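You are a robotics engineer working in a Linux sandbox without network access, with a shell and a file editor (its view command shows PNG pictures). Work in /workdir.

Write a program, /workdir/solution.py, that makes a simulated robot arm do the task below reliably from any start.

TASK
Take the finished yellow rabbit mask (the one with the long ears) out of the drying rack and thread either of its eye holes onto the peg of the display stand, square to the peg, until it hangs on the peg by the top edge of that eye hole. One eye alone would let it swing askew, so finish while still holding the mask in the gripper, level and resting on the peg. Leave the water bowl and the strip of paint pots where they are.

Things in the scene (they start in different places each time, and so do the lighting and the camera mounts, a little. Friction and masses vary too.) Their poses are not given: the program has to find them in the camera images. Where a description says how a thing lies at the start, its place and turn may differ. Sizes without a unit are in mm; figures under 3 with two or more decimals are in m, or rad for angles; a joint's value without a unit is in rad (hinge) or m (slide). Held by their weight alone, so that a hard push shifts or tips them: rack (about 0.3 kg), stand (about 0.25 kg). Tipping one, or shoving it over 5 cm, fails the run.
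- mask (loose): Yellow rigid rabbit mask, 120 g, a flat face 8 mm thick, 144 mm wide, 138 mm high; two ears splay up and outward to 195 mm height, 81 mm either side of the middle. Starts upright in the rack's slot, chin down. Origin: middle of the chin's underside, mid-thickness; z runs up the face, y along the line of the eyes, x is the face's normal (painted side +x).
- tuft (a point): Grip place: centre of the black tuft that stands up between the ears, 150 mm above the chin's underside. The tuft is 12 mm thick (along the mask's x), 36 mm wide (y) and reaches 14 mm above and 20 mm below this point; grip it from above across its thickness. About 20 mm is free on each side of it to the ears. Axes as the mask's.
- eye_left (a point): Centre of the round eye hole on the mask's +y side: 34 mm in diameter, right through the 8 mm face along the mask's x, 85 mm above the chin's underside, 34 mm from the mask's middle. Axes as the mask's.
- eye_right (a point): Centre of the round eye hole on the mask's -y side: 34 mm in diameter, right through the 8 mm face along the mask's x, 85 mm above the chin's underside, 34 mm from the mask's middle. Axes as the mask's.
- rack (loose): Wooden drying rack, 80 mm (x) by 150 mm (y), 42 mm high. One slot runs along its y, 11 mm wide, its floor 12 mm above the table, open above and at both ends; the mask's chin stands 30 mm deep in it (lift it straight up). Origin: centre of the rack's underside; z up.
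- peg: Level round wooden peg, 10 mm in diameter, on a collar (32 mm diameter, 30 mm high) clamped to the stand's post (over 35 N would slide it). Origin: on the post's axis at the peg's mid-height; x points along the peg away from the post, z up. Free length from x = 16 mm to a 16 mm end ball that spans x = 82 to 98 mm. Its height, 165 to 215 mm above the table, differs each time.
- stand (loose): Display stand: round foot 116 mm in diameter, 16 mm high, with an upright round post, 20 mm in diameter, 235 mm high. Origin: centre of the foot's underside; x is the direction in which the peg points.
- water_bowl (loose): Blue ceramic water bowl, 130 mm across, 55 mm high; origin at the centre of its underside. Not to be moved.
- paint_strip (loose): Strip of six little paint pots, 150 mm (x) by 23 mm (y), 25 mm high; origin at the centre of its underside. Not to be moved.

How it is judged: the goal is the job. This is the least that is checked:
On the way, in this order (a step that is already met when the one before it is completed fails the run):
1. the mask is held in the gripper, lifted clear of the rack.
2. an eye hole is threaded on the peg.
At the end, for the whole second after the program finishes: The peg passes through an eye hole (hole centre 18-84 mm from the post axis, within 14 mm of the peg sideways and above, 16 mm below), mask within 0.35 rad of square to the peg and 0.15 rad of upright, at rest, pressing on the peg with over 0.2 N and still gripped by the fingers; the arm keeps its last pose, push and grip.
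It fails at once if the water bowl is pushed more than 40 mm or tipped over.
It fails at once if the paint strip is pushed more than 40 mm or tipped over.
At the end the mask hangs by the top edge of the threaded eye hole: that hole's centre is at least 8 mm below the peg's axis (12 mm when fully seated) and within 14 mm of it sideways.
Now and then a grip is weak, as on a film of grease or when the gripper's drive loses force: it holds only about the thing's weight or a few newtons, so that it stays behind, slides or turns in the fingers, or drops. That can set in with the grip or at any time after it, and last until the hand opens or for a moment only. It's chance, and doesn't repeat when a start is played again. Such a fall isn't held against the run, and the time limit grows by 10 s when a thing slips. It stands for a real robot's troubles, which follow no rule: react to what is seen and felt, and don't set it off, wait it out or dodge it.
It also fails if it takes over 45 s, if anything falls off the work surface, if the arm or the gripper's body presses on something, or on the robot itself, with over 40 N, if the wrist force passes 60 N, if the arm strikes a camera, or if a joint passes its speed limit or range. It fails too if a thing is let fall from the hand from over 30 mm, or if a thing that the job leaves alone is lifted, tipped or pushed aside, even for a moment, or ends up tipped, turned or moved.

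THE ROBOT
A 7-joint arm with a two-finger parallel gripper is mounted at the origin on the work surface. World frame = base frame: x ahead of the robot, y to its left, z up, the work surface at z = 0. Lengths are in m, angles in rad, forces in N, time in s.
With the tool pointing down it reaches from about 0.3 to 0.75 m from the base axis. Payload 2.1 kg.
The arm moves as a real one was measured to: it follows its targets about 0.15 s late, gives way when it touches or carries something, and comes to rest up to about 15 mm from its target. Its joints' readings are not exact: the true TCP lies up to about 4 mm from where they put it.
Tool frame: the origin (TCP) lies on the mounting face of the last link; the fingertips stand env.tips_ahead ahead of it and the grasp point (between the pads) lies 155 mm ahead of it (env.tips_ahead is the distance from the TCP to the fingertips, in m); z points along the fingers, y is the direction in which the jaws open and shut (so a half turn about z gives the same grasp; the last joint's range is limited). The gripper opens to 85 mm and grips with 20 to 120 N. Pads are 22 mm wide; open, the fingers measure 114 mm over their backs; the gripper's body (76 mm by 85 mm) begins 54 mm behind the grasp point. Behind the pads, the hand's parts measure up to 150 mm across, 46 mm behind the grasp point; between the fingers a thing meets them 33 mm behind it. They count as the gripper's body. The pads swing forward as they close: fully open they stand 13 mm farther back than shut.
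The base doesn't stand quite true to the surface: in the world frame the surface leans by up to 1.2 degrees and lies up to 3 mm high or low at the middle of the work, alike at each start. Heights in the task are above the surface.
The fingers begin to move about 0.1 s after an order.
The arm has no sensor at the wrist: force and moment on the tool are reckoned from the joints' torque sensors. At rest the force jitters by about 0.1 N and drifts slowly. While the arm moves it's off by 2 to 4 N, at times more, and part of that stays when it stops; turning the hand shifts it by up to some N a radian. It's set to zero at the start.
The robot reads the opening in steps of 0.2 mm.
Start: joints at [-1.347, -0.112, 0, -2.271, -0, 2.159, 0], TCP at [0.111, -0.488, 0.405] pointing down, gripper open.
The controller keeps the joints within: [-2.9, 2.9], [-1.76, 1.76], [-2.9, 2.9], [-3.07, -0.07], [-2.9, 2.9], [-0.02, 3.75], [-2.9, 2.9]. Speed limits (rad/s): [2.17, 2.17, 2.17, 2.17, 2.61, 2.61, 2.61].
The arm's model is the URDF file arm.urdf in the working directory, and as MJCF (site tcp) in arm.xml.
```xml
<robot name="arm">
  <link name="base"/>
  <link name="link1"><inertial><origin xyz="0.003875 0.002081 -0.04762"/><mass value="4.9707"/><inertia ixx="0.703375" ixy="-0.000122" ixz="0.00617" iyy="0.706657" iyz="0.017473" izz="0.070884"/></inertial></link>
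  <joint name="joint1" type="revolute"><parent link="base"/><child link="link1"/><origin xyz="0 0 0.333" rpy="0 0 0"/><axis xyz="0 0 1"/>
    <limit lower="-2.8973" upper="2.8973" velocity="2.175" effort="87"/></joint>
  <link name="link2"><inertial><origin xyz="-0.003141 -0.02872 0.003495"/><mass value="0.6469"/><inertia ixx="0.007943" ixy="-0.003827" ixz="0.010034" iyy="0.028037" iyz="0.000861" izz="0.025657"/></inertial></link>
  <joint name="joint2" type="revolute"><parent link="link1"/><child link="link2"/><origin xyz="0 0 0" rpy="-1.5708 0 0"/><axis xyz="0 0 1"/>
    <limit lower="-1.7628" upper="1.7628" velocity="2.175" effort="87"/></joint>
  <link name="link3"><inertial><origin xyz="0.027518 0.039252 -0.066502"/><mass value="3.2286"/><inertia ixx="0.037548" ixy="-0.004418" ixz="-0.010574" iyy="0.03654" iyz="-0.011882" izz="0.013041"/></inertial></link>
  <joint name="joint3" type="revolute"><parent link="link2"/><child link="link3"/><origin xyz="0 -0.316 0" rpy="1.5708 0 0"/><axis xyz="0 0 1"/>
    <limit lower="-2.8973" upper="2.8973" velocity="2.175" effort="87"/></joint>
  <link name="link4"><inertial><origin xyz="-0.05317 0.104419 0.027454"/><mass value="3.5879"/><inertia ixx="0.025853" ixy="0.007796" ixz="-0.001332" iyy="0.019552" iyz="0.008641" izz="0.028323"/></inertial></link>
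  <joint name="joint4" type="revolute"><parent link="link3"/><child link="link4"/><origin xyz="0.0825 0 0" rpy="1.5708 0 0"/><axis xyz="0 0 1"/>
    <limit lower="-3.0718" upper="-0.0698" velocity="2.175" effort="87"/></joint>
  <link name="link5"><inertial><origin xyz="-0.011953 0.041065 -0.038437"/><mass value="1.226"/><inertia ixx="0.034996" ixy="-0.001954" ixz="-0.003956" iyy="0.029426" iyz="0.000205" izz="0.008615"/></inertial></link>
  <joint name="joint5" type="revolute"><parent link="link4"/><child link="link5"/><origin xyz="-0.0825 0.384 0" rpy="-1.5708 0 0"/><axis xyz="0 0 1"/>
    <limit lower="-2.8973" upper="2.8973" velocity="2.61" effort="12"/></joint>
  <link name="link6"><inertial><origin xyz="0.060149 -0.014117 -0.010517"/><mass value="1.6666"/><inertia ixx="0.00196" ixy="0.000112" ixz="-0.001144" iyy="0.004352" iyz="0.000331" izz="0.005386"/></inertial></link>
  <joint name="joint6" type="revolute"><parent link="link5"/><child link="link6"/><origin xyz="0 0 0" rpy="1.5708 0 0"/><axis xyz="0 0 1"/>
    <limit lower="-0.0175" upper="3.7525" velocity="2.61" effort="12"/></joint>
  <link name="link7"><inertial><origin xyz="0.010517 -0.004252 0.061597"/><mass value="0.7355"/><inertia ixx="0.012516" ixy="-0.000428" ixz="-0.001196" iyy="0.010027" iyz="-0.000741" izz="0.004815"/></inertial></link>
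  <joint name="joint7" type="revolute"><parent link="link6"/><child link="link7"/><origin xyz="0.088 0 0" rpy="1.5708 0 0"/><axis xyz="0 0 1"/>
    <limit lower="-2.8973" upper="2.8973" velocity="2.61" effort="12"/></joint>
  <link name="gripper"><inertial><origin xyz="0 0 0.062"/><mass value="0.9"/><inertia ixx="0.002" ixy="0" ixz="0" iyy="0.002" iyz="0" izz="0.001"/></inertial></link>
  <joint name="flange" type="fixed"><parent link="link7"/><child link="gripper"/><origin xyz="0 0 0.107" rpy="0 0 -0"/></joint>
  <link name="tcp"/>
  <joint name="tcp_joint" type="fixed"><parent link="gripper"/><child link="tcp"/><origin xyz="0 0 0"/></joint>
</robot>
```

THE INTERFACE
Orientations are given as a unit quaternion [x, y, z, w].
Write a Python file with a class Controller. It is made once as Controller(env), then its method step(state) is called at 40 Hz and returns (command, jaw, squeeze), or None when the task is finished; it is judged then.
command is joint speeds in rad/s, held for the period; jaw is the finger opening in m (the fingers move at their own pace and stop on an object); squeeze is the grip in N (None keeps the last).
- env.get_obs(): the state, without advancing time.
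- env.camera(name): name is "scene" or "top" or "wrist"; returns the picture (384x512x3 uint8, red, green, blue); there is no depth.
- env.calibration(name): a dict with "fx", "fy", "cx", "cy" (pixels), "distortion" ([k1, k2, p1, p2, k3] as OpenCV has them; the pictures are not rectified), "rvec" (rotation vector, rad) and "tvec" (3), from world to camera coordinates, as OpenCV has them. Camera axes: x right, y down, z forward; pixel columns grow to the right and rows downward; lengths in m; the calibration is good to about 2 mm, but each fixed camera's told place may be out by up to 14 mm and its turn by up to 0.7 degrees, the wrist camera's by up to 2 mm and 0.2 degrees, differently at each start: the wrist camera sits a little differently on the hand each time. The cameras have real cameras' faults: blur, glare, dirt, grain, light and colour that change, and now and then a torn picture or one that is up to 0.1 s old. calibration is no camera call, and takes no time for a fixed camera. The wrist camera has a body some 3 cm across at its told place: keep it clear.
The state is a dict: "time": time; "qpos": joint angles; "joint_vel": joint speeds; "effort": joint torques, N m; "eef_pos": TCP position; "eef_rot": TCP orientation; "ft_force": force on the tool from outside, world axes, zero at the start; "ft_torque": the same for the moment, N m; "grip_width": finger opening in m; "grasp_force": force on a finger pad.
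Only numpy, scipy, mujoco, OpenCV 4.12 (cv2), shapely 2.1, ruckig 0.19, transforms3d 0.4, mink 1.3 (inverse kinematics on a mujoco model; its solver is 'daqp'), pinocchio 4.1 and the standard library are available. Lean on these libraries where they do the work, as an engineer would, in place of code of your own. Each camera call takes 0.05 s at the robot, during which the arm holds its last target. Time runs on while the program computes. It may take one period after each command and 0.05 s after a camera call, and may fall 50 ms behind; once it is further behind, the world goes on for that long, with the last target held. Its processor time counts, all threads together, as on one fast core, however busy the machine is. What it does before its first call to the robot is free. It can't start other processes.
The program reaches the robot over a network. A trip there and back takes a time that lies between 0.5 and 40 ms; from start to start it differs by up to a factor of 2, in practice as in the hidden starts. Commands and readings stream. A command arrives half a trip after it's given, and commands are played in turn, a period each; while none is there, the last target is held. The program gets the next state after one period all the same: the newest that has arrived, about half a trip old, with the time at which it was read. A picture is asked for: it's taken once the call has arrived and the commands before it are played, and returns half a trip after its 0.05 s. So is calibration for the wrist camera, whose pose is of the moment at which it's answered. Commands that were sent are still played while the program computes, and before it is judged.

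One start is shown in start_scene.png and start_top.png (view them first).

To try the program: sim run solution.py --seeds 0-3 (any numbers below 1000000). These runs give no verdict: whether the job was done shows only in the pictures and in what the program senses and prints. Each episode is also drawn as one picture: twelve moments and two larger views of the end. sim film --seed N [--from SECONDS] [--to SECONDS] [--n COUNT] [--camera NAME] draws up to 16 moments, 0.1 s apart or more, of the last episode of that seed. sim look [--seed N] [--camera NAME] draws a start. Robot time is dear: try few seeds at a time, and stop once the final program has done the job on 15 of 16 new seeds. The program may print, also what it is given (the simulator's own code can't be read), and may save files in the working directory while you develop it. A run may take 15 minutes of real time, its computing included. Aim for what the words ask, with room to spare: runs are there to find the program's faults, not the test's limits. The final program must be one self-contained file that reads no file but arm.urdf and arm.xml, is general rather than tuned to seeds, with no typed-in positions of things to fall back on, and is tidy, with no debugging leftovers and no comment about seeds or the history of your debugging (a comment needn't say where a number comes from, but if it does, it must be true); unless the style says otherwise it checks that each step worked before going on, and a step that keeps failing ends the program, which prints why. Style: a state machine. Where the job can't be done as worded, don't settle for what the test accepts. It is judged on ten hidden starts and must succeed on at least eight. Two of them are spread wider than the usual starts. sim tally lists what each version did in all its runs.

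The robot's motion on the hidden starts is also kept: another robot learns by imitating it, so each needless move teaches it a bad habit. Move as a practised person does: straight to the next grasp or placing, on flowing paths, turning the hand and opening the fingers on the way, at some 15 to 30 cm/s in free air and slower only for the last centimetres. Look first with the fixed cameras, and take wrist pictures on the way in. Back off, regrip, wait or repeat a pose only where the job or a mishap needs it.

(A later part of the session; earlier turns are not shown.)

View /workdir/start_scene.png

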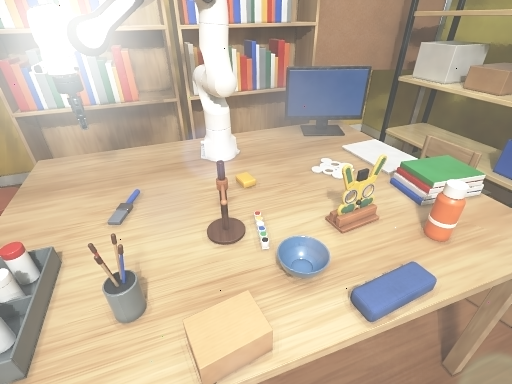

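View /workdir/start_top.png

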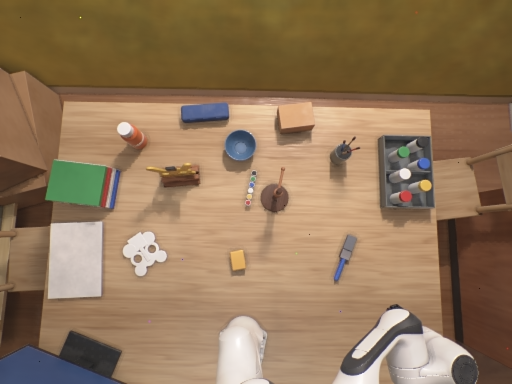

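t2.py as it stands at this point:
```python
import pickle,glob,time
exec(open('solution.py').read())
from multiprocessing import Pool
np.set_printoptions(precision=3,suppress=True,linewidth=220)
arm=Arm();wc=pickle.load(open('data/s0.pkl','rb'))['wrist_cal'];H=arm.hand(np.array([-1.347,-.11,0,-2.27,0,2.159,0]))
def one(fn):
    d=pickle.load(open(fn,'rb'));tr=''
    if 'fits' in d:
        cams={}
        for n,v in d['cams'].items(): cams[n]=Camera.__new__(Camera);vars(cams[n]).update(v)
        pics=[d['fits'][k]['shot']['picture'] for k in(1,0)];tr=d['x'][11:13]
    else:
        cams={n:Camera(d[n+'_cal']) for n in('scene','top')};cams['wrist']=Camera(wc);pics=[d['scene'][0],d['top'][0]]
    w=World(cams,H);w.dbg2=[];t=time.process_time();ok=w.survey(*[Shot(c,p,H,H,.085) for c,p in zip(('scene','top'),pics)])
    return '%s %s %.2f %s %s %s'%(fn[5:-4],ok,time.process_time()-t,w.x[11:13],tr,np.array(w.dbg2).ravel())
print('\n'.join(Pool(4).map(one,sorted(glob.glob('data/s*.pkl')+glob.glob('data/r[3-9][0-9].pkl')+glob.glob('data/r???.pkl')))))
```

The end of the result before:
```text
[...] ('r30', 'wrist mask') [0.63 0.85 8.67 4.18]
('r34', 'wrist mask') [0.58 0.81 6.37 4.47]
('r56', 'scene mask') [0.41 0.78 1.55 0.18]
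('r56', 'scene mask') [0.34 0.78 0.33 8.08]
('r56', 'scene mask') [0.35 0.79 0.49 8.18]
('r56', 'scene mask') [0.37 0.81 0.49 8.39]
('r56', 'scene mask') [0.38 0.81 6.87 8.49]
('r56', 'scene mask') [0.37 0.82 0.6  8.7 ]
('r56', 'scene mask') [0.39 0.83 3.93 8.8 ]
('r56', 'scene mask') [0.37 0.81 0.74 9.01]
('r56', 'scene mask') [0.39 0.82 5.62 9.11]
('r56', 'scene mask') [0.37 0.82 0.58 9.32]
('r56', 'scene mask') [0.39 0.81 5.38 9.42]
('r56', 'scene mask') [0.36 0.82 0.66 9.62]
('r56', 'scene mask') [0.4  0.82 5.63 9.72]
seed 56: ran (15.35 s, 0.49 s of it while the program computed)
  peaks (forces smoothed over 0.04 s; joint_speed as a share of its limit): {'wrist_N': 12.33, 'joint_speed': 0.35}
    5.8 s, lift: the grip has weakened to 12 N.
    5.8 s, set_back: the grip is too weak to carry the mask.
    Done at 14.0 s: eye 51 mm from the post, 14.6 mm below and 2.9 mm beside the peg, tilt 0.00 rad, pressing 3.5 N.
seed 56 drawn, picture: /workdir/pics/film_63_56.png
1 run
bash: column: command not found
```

```bash
cd /workdir; export OMP_NUM_THREADS=1; python t2.py | cut -c1-48 | paste - - - ; sim run solution.py --seeds 200-207 | grep -v printed; sim tally | tail -2
```

```text
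r100 True 0.46 [0.313 0.198] [0.308 0.198] []	r101 True 0.44 [-0.102  0.167] [-0.117  0.168] [	r102 True 0.47 [0.048 0.192] [0.035 0.193] []
r103 True 0.43 [0.103 0.213] [0.112 0.209] []	r104 True 0.44 [-0.075  0.209] [-0.088  0.209] [	r105 True 0.48 [0.032 0.18 ] [0.018 0.183] []
r106 True 0.61 [-0.244  0.173] [-0.256  0.173] [	r107 True 0.47 [0.393 0.172] [0.385 0.172] []	r30 True 0.49 [-0.328  0.186] [-0.336  0.187] []
r31 True 0.50 [-0.259  0.176] [-0.268  0.177] []	r32 True 0.50 [0.101 0.212] [0.126 0.211] []	r33 True 0.48 [0.031 0.184] [0.022 0.185] []
r34 True 0.57 [0.318 0.175] [0.297 0.175] []	r35 True 0.57 [0.333 0.184] [0.324 0.185] []	r36 True 0.58 [0.29  0.213] [0.286 0.214] []
r37 True 0.59 [-0.334  0.171] [-0.362  0.171] []	r38 True 0.45 [-0.021  0.199] [-0.02  0.2 ] []	r39 True 0.44 [-0.214  0.178] [-0.228  0.179] []
r40 True 0.54 [-0.124  0.169] [-0.14   0.169] []	r41 True 0.47 [0.078 0.189] [0.073 0.189] []	r51 True 0.46 [0.134 0.205] [0.172 0.203] []
r52 True 0.41 [-0.349  0.166] [-0.394  0.172] []	r53 True 0.43 [0.178 0.195] [0.141 0.196] []	r54 True 0.45 [-0.292  0.175] [-0.297  0.176] []
r55 True 0.41 [0.33  0.186] [0.348 0.185] []	r56 True 0.48 [-0.115  0.169] [-0.11   0.171] []	s0 True 0.49 [0.161 0.169]  []
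s1 True 0.49 [-0.089  0.207]  []	s10 True 0.60 [0.257 0.205]  []	s11 True 0.60 [-0.305  0.181]  []
s12 True 0.59 [-0.27   0.174]  []	s13 True 0.42 [-0.403  0.19 ]  []	s14 True 0.51 [0.174 0.203]  []
s15 True 0.56 [-0.123  0.212]  []	s16 True 0.45 [0.294 0.2  ]  []	s17 True 0.45 [0.087 0.217]  []
s18 True 0.39 [0.044 0.21 ]  []	s19 True 0.50 [0.042 0.193]  []	s2 True 0.42 [-0.365  0.198]  []
s20 True 0.48 [0.42  0.165]  []	s21 True 0.52 [-0.34   0.178]  []	s22 True 0.49 [0.257 0.182]  []
s23 True 0.50 [-0.256  0.189]  []	s3 True 0.46 [-0.262  0.195]  []	s4 True 0.40 [-0.251  0.208]  []
s5 True 0.50 [-0.368  0.213]  []	s6 True 0.50 [-0.134  0.215]  []	s7 True 0.46 [0.252 0.188]  []
s8 True 0.56 [-0.088  0.176]  []	s9 True 0.48 [0.323 0.207]  []	
seed 200: ran (13.42 s, 0.41 s of it while the program computed)
  peaks (forces smoothed over 0.04 s; joint_speed as a share of its limit): {'wrist_N': 3.32, 'joint_speed': 0.38}
    Done at 12.1 s: eye 51 mm from the post, 15.4 mm below and 1.9 mm beside the peg, tilt 0.00 rad, pressing 2.3 N.
seed 201: ran (13.45 s, 0.33 s of it while the program computed)
  peaks (forces smoothed over 0.04 s; joint_speed as a share of its limit): {'wrist_N': 3.14, 'joint_speed': 0.36}
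    Done at 12.1 s: eye 51 mm from the post, 14.6 mm below and 1.3 mm beside the peg, tilt 0.00 rad, pressing 3.5 N.
seed 202: ran (14.02 s, 0.44 s of it while the program computed)
  peaks (forces smoothed over 0.04 s; joint_speed as a share of its limit): {'wrist_N': 3.49, 'joint_speed': 0.37}
    Done at 12.7 s: eye 51 mm from the post, 15.2 mm below and 2.1 mm beside the peg, tilt 0.00 rad, pressing 3.4 N.
seed 203: ran (13.67 s, 0.47 s of it while the program computed)
  peaks (forces smoothed over 0.04 s; joint_speed as a share of its limit): {'wrist_N': 3.21, 'joint_speed': 0.53}
    Done at 12.3 s: eye 51 mm from the post, 13.9 mm below and 0.2 mm beside the peg, tilt 0.00 rad, pressing 3.2 N.
seed 204: ran (15.42 s, 0.49 s of it while the program computed)
  peaks (forces smoothed over 0.04 s; joint_speed as a share of its limit): {'wrist_N': 3.13, 'joint_speed': 0.41}
    Done at 14.1 s: eye 51 mm from the post, 16.2 mm below and 2.5 mm beside the peg, tilt 0.00 rad, pressing 2.8 N.
seed 205: ran (14.22 s, 0.5 s of it while the program computed)
  peaks (forces smoothed over 0.04 s; joint_speed as a share of its limit): {'wrist_N': 3.05, 'joint_speed': 0.54}
    Done at 12.9 s: eye 50 mm from the post, 15.0 mm below and 2.7 mm beside the peg, tilt 0.00 rad, pressing 2.9 N.
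seed 206: ran (14.29 s, 0.4 s of it while the program computed)
  peaks (forces smoothed over 0.04 s; joint_speed as a share of its limit): {'wrist_N': 3.3, 'joint_speed': 0.41}
    Done at 13.0 s: eye 51 mm from the post, 13.9 mm below and 1.3 mm beside the peg, tilt 0.00 rad, pressing 3.5 N.
seed 207: ran (12.62 s, 0.4 s of it while the program computed)
  peaks (forces smoothed over 0.04 s; joint_speed as a share of its limit): {'wrist_N': 3.19, 'joint_speed': 0.36}
    Done at 11.3 s: eye 52 mm from the post, 13.6 mm below and 0.9 mm beside the peg, tilt 0.00 rad, pressing 2.3 N.
seed 200 drawn, picture: /workdir/pics/film_71_200.png
seed 201 drawn, picture: /workdir/pics/film_71_201.png
seed 202 drawn, picture: /workdir/pics/film_71_202.png
seed 203 drawn, picture: /workdir/pics/film_71_203.png
seed 204 drawn, picture: /workdir/pics/film_71_204.png
seed 205 drawn, picture: /workdir/pics/film_71_205.png
seed 206 drawn, picture: /workdir/pics/film_71_206.png
seed 207 drawn, picture: /workdir/pics/film_71_207.png
8 run
version 15, inj_F.py: 1 runs, on seeds 56; peak wrist force 12 N, highest fall 3 mm, largest shift of a thing to be left alone 0 mm
version 16, solution.py as it stands: 8 runs, on seeds 200-207; peak wrist force 4 N, highest fall 0 mm, largest shift of a thing to be left alone 0 mm
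```

```bash
cd /workdir; export OMP_NUM_THREADS=1; sim run solution.py --seeds 208-215 | grep -v printed; sim tally | tail -1; python - <<'E'
import cv2,glob,numpy as np
for name,rng in(('z',range(200,208)),('z2',range(208,216))):
    T=[]
    for s in rng:
        im=cv2.imread(sorted(glob.glob(f'/workdir/pics/film_*_{s}.png'))[-1])
        t=np.hstack([im[675:,:600],im[675:,660:1140],cv2.resize(im[450:675,900:],None,fx=2,fy=2)[:,60:]]);t=cv2.resize(t,None,fx=.6,fy=.6,interpolation=cv2.INTER_AREA)
        cv2.putText(t,str(s),(5,40),0,.8,(0,0,255),2);T.append(t)
    cv2.imwrite(f'/workdir/pics/{name}.png',np.vstack([np.hstack(T[i:i+2]) for i in range(0,8,2)]))
E
```

View /workdir/pics/z.png

View /workdir/pics/z2.png

```text
seed 208: ran (12.85 s, 0.39 s of it while the program computed)
  peaks (forces smoothed over 0.04 s; joint_speed as a share of its limit): {'wrist_N': 3.36, 'joint_speed': 0.69}
    Done at 11.5 s: eye 51 mm from the post, 12.7 mm below and 1.8 mm beside the peg, tilt 0.00 rad, pressing 3.4 N.
seed 209: ran (12.47 s, 0.44 s of it while the program computed)
  peaks (forces smoothed over 0.04 s; joint_speed as a share of its limit): {'wrist_N': 3.32, 'joint_speed': 0.47}
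    Done at 11.1 s: eye 51 mm from the post, 12.0 mm below and 2.5 mm beside the peg, tilt 0.00 rad, pressing 3.7 N.
seed 210: ran (12.07 s, 0.28 s of it while the program computed)
  peaks (forces smoothed over 0.04 s; joint_speed as a share of its limit): {'wrist_N': 3.42, 'joint_speed': 0.35}
    Done at 10.8 s: eye 53 mm from the post, 11.9 mm below and 3.2 mm beside the peg, tilt 0.01 rad, pressing 3.4 N.
seed 211: ran (15.28 s, 0.34 s of it while the program computed)
  peaks (forces smoothed over 0.04 s; joint_speed as a share of its limit): {'wrist_N': 6.52, 'joint_speed': 0.41}
    5.8 s, lift: the grip has weakened to 58 N.
    5.8 s, set_back: the grip is too weak to carry the mask.
    Done at 14.0 s: eye 52 mm from the post, 14.6 mm below and 3.9 mm beside the peg, tilt 0.00 rad, pressing 3.9 N.
seed 212: ran (12.02 s, 0.35 s of it while the program computed)
  peaks (forces smoothed over 0.04 s; joint_speed as a share of its limit): {'wrist_N': 3.24, 'joint_speed': 0.52}
    Done at 10.7 s: eye 51 mm from the post, 11.8 mm below and 2.6 mm beside the peg, tilt 0.00 rad, pressing 3.6 N.
seed 213: ran (12.71 s, 0.41 s of it while the program computed)
  peaks (forces smoothed over 0.04 s; joint_speed as a share of its limit): {'wrist_N': 3.04, 'joint_speed': 0.4}
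    Done at 11.4 s: eye 52 mm from the post, 11.7 mm below and 2.1 mm beside the peg, tilt 0.00 rad, pressing 3.6 N.
seed 214: ran (15.44 s, 0.35 s of it while the program computed)
  peaks (forces smoothed over 0.04 s; joint_speed as a share of its limit): {'wrist_N': 3.48, 'joint_speed': 0.43}
    5.6 s, lift: the grip has weakened to 39 N.
    5.6 s, set_back: the grip is too weak to carry the mask.
    Done at 14.1 s: eye 51 mm from the post, 13.6 mm below and 0.2 mm beside the peg, tilt 0.00 rad, pressing 3.0 N.
seed 215: ran (13.67 s, 0.38 s of it while the program computed)
  peaks (forces smoothed over 0.04 s; joint_speed as a share of its limit): {'wrist_N': 3.34, 'joint_speed': 0.4}
    Done at 12.3 s: eye 51 mm from the post, 14.0 mm below and 1.9 mm beside the peg, tilt 0.01 rad, pressing 3.5 N.
seed 208 drawn, picture: /workdir/pics/film_79_208.png
seed 209 drawn, picture: /workdir/pics/film_79_209.png
seed 210 drawn, picture: /workdir/pics/film_79_210.png
seed 211 drawn, picture: /workdir/pics/film_79_211.png
seed 212 drawn, picture: /workdir/pics/film_79_212.png
seed 213 drawn, picture: /workdir/pics/film_79_213.png
seed 214 drawn, picture: /workdir/pics/film_79_214.png
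seed 215 drawn, picture: /workdir/pics/film_79_215.png
8 run
version 16, solution.py as it stands: 16 runs, on seeds 200-215; peak wrist force 6 N, highest fall 0 mm, largest shift of a thing to be left alone 0 mm
```

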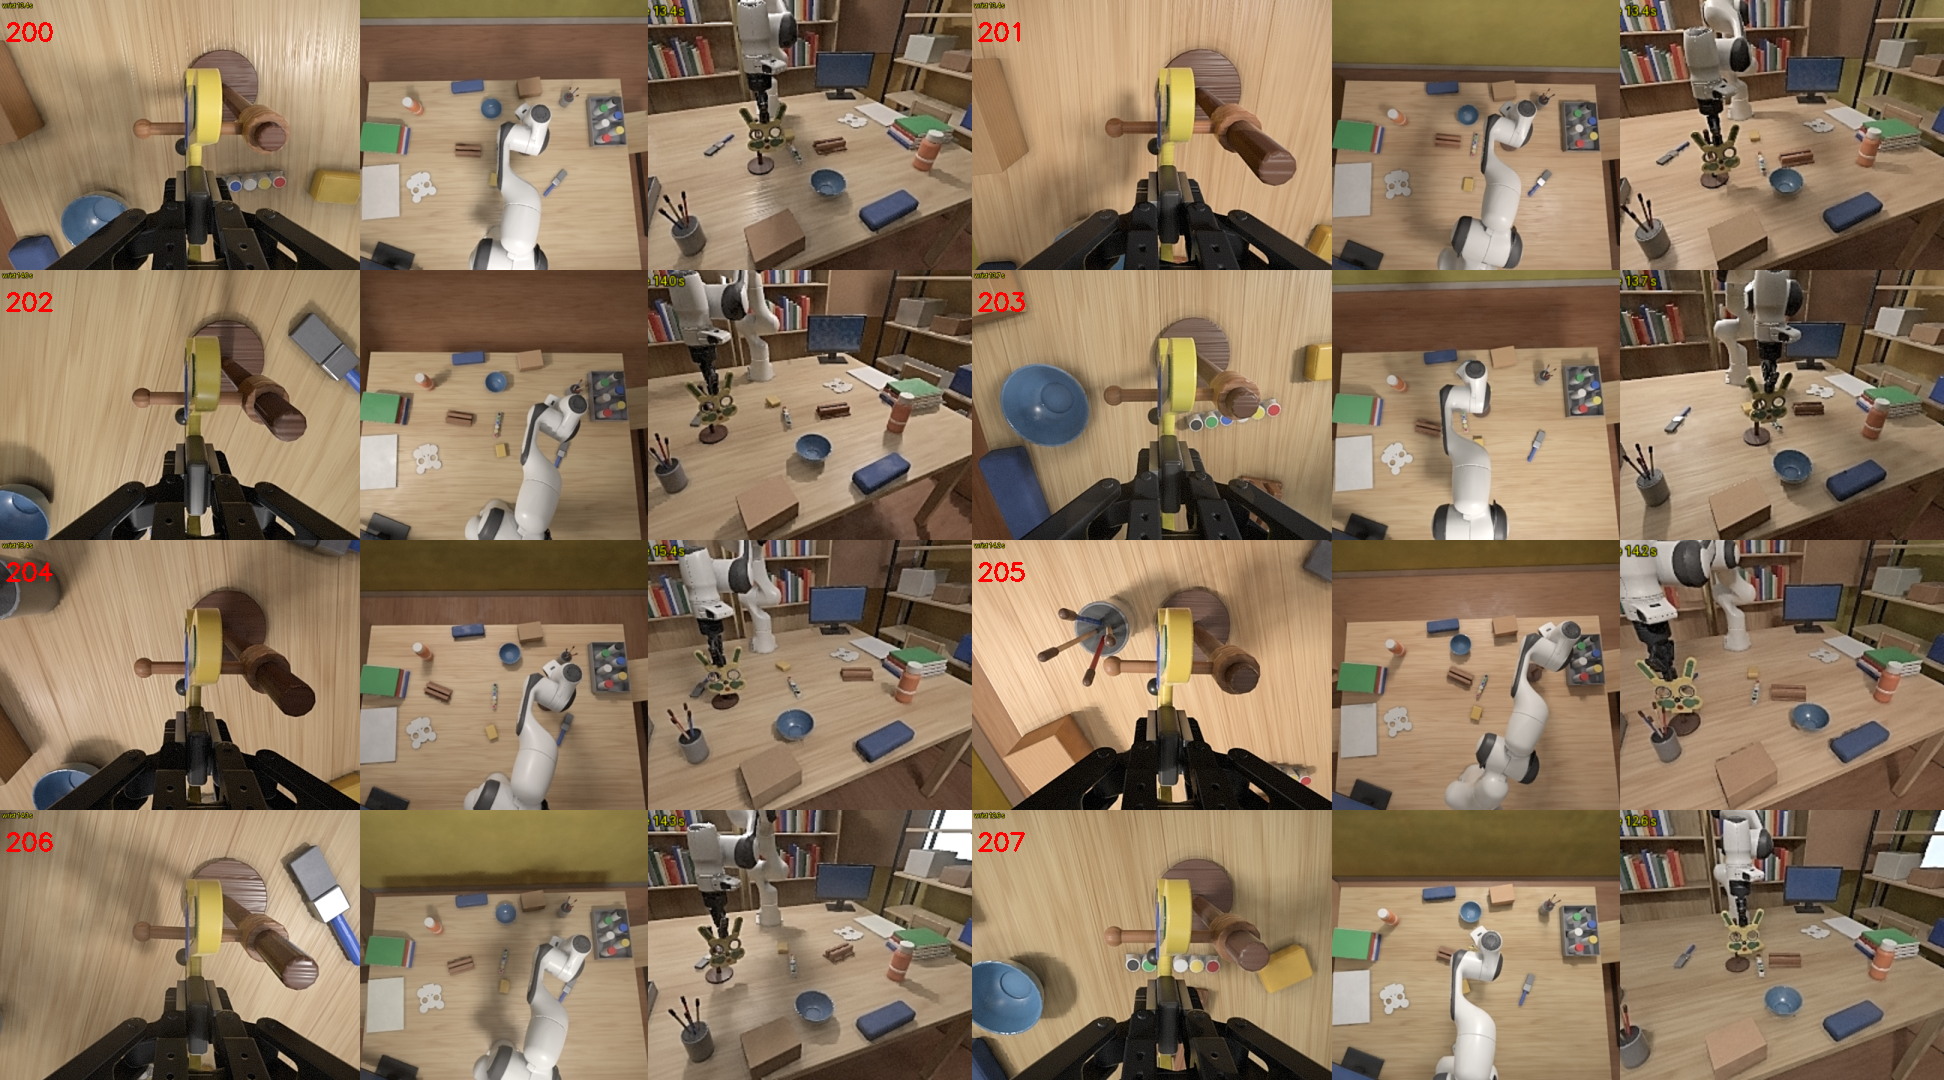

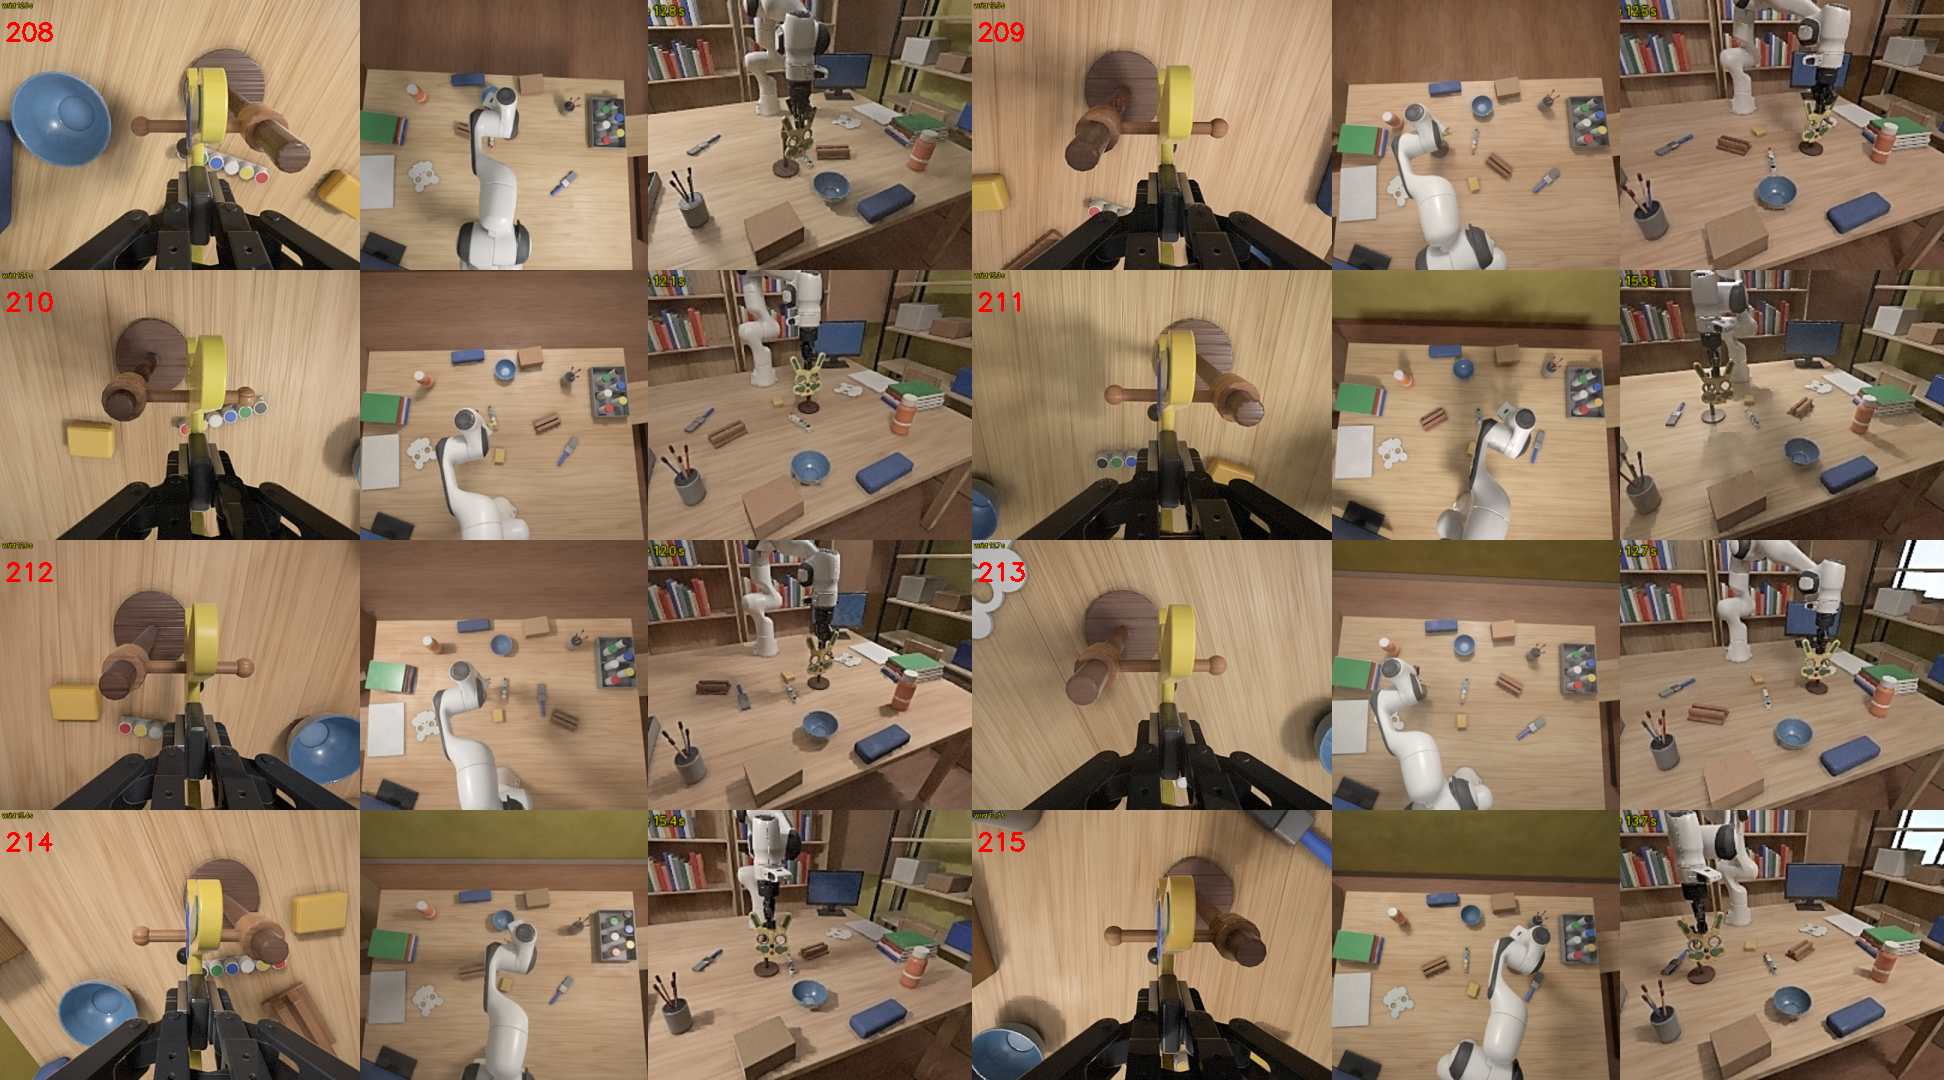

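```bash
cd /workdir; sim film --seed 205 --from 8.5 --to 11.5 --n 12 --camera wrist; grep -n -i "debug\|dbg\|seed\|open(\|pickle\|TODO" solution.py; awk 'length>116' solution.py | wc -l; cp $(ls -t pics/film*205* | head -1) pics/z.png
```

View /workdir/pics/z.png

```text
picture: /workdir/pics/part_0_205.png
778:    def joints(self, hand, seed, rounds=2):
779:        self.solver.update(seed)
0
```

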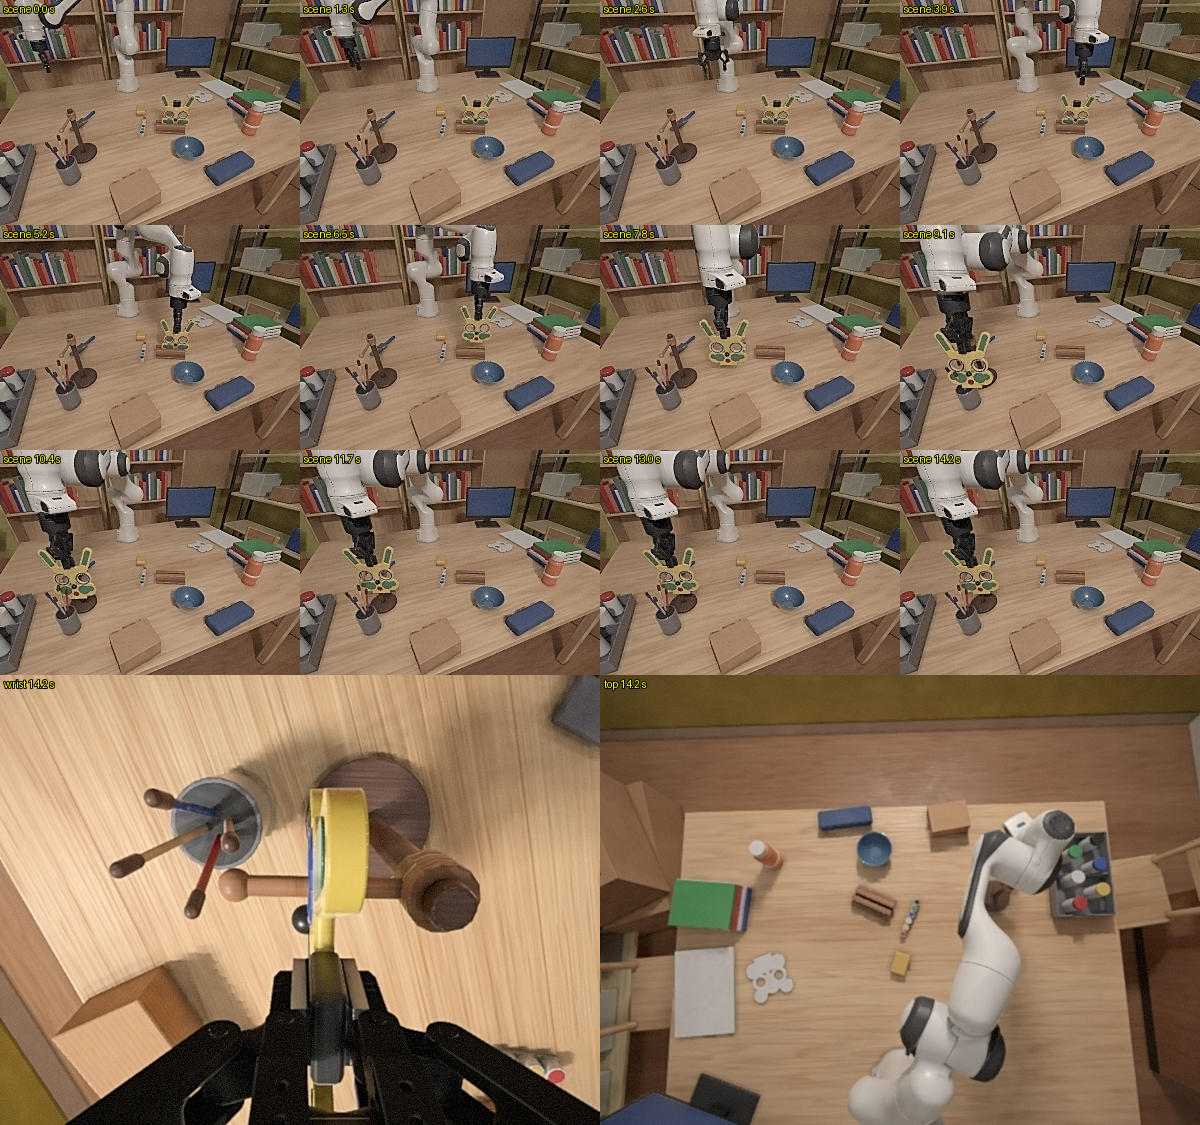

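View /workdir/pics/part_0_205.png

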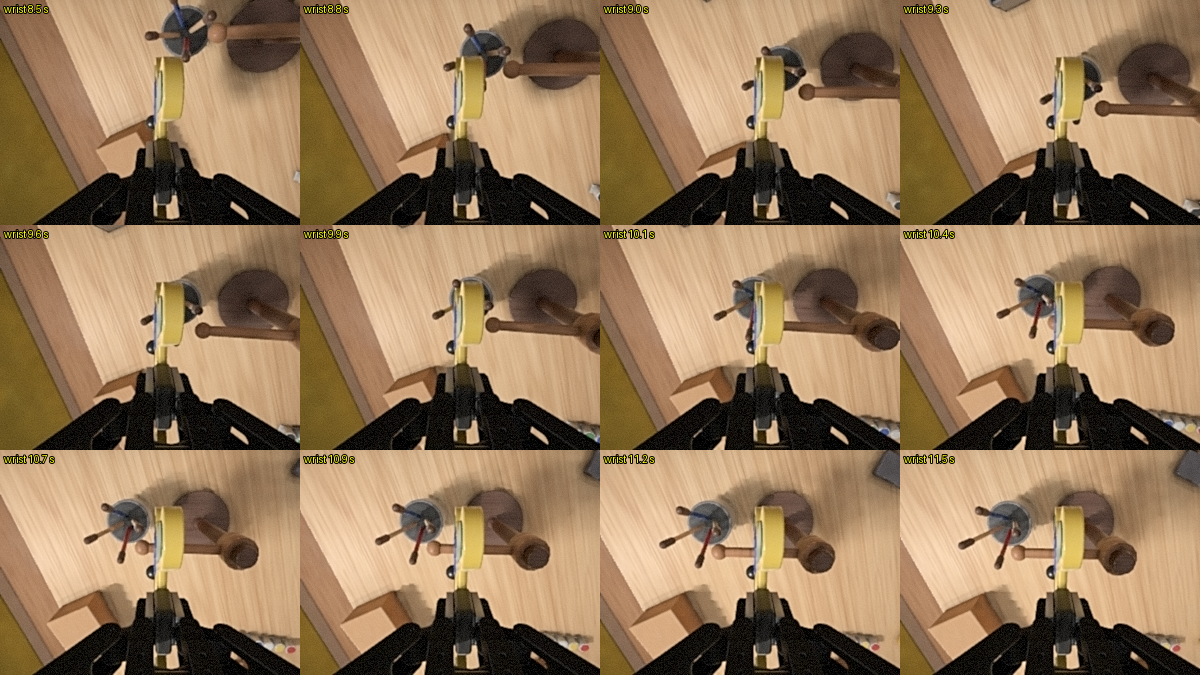

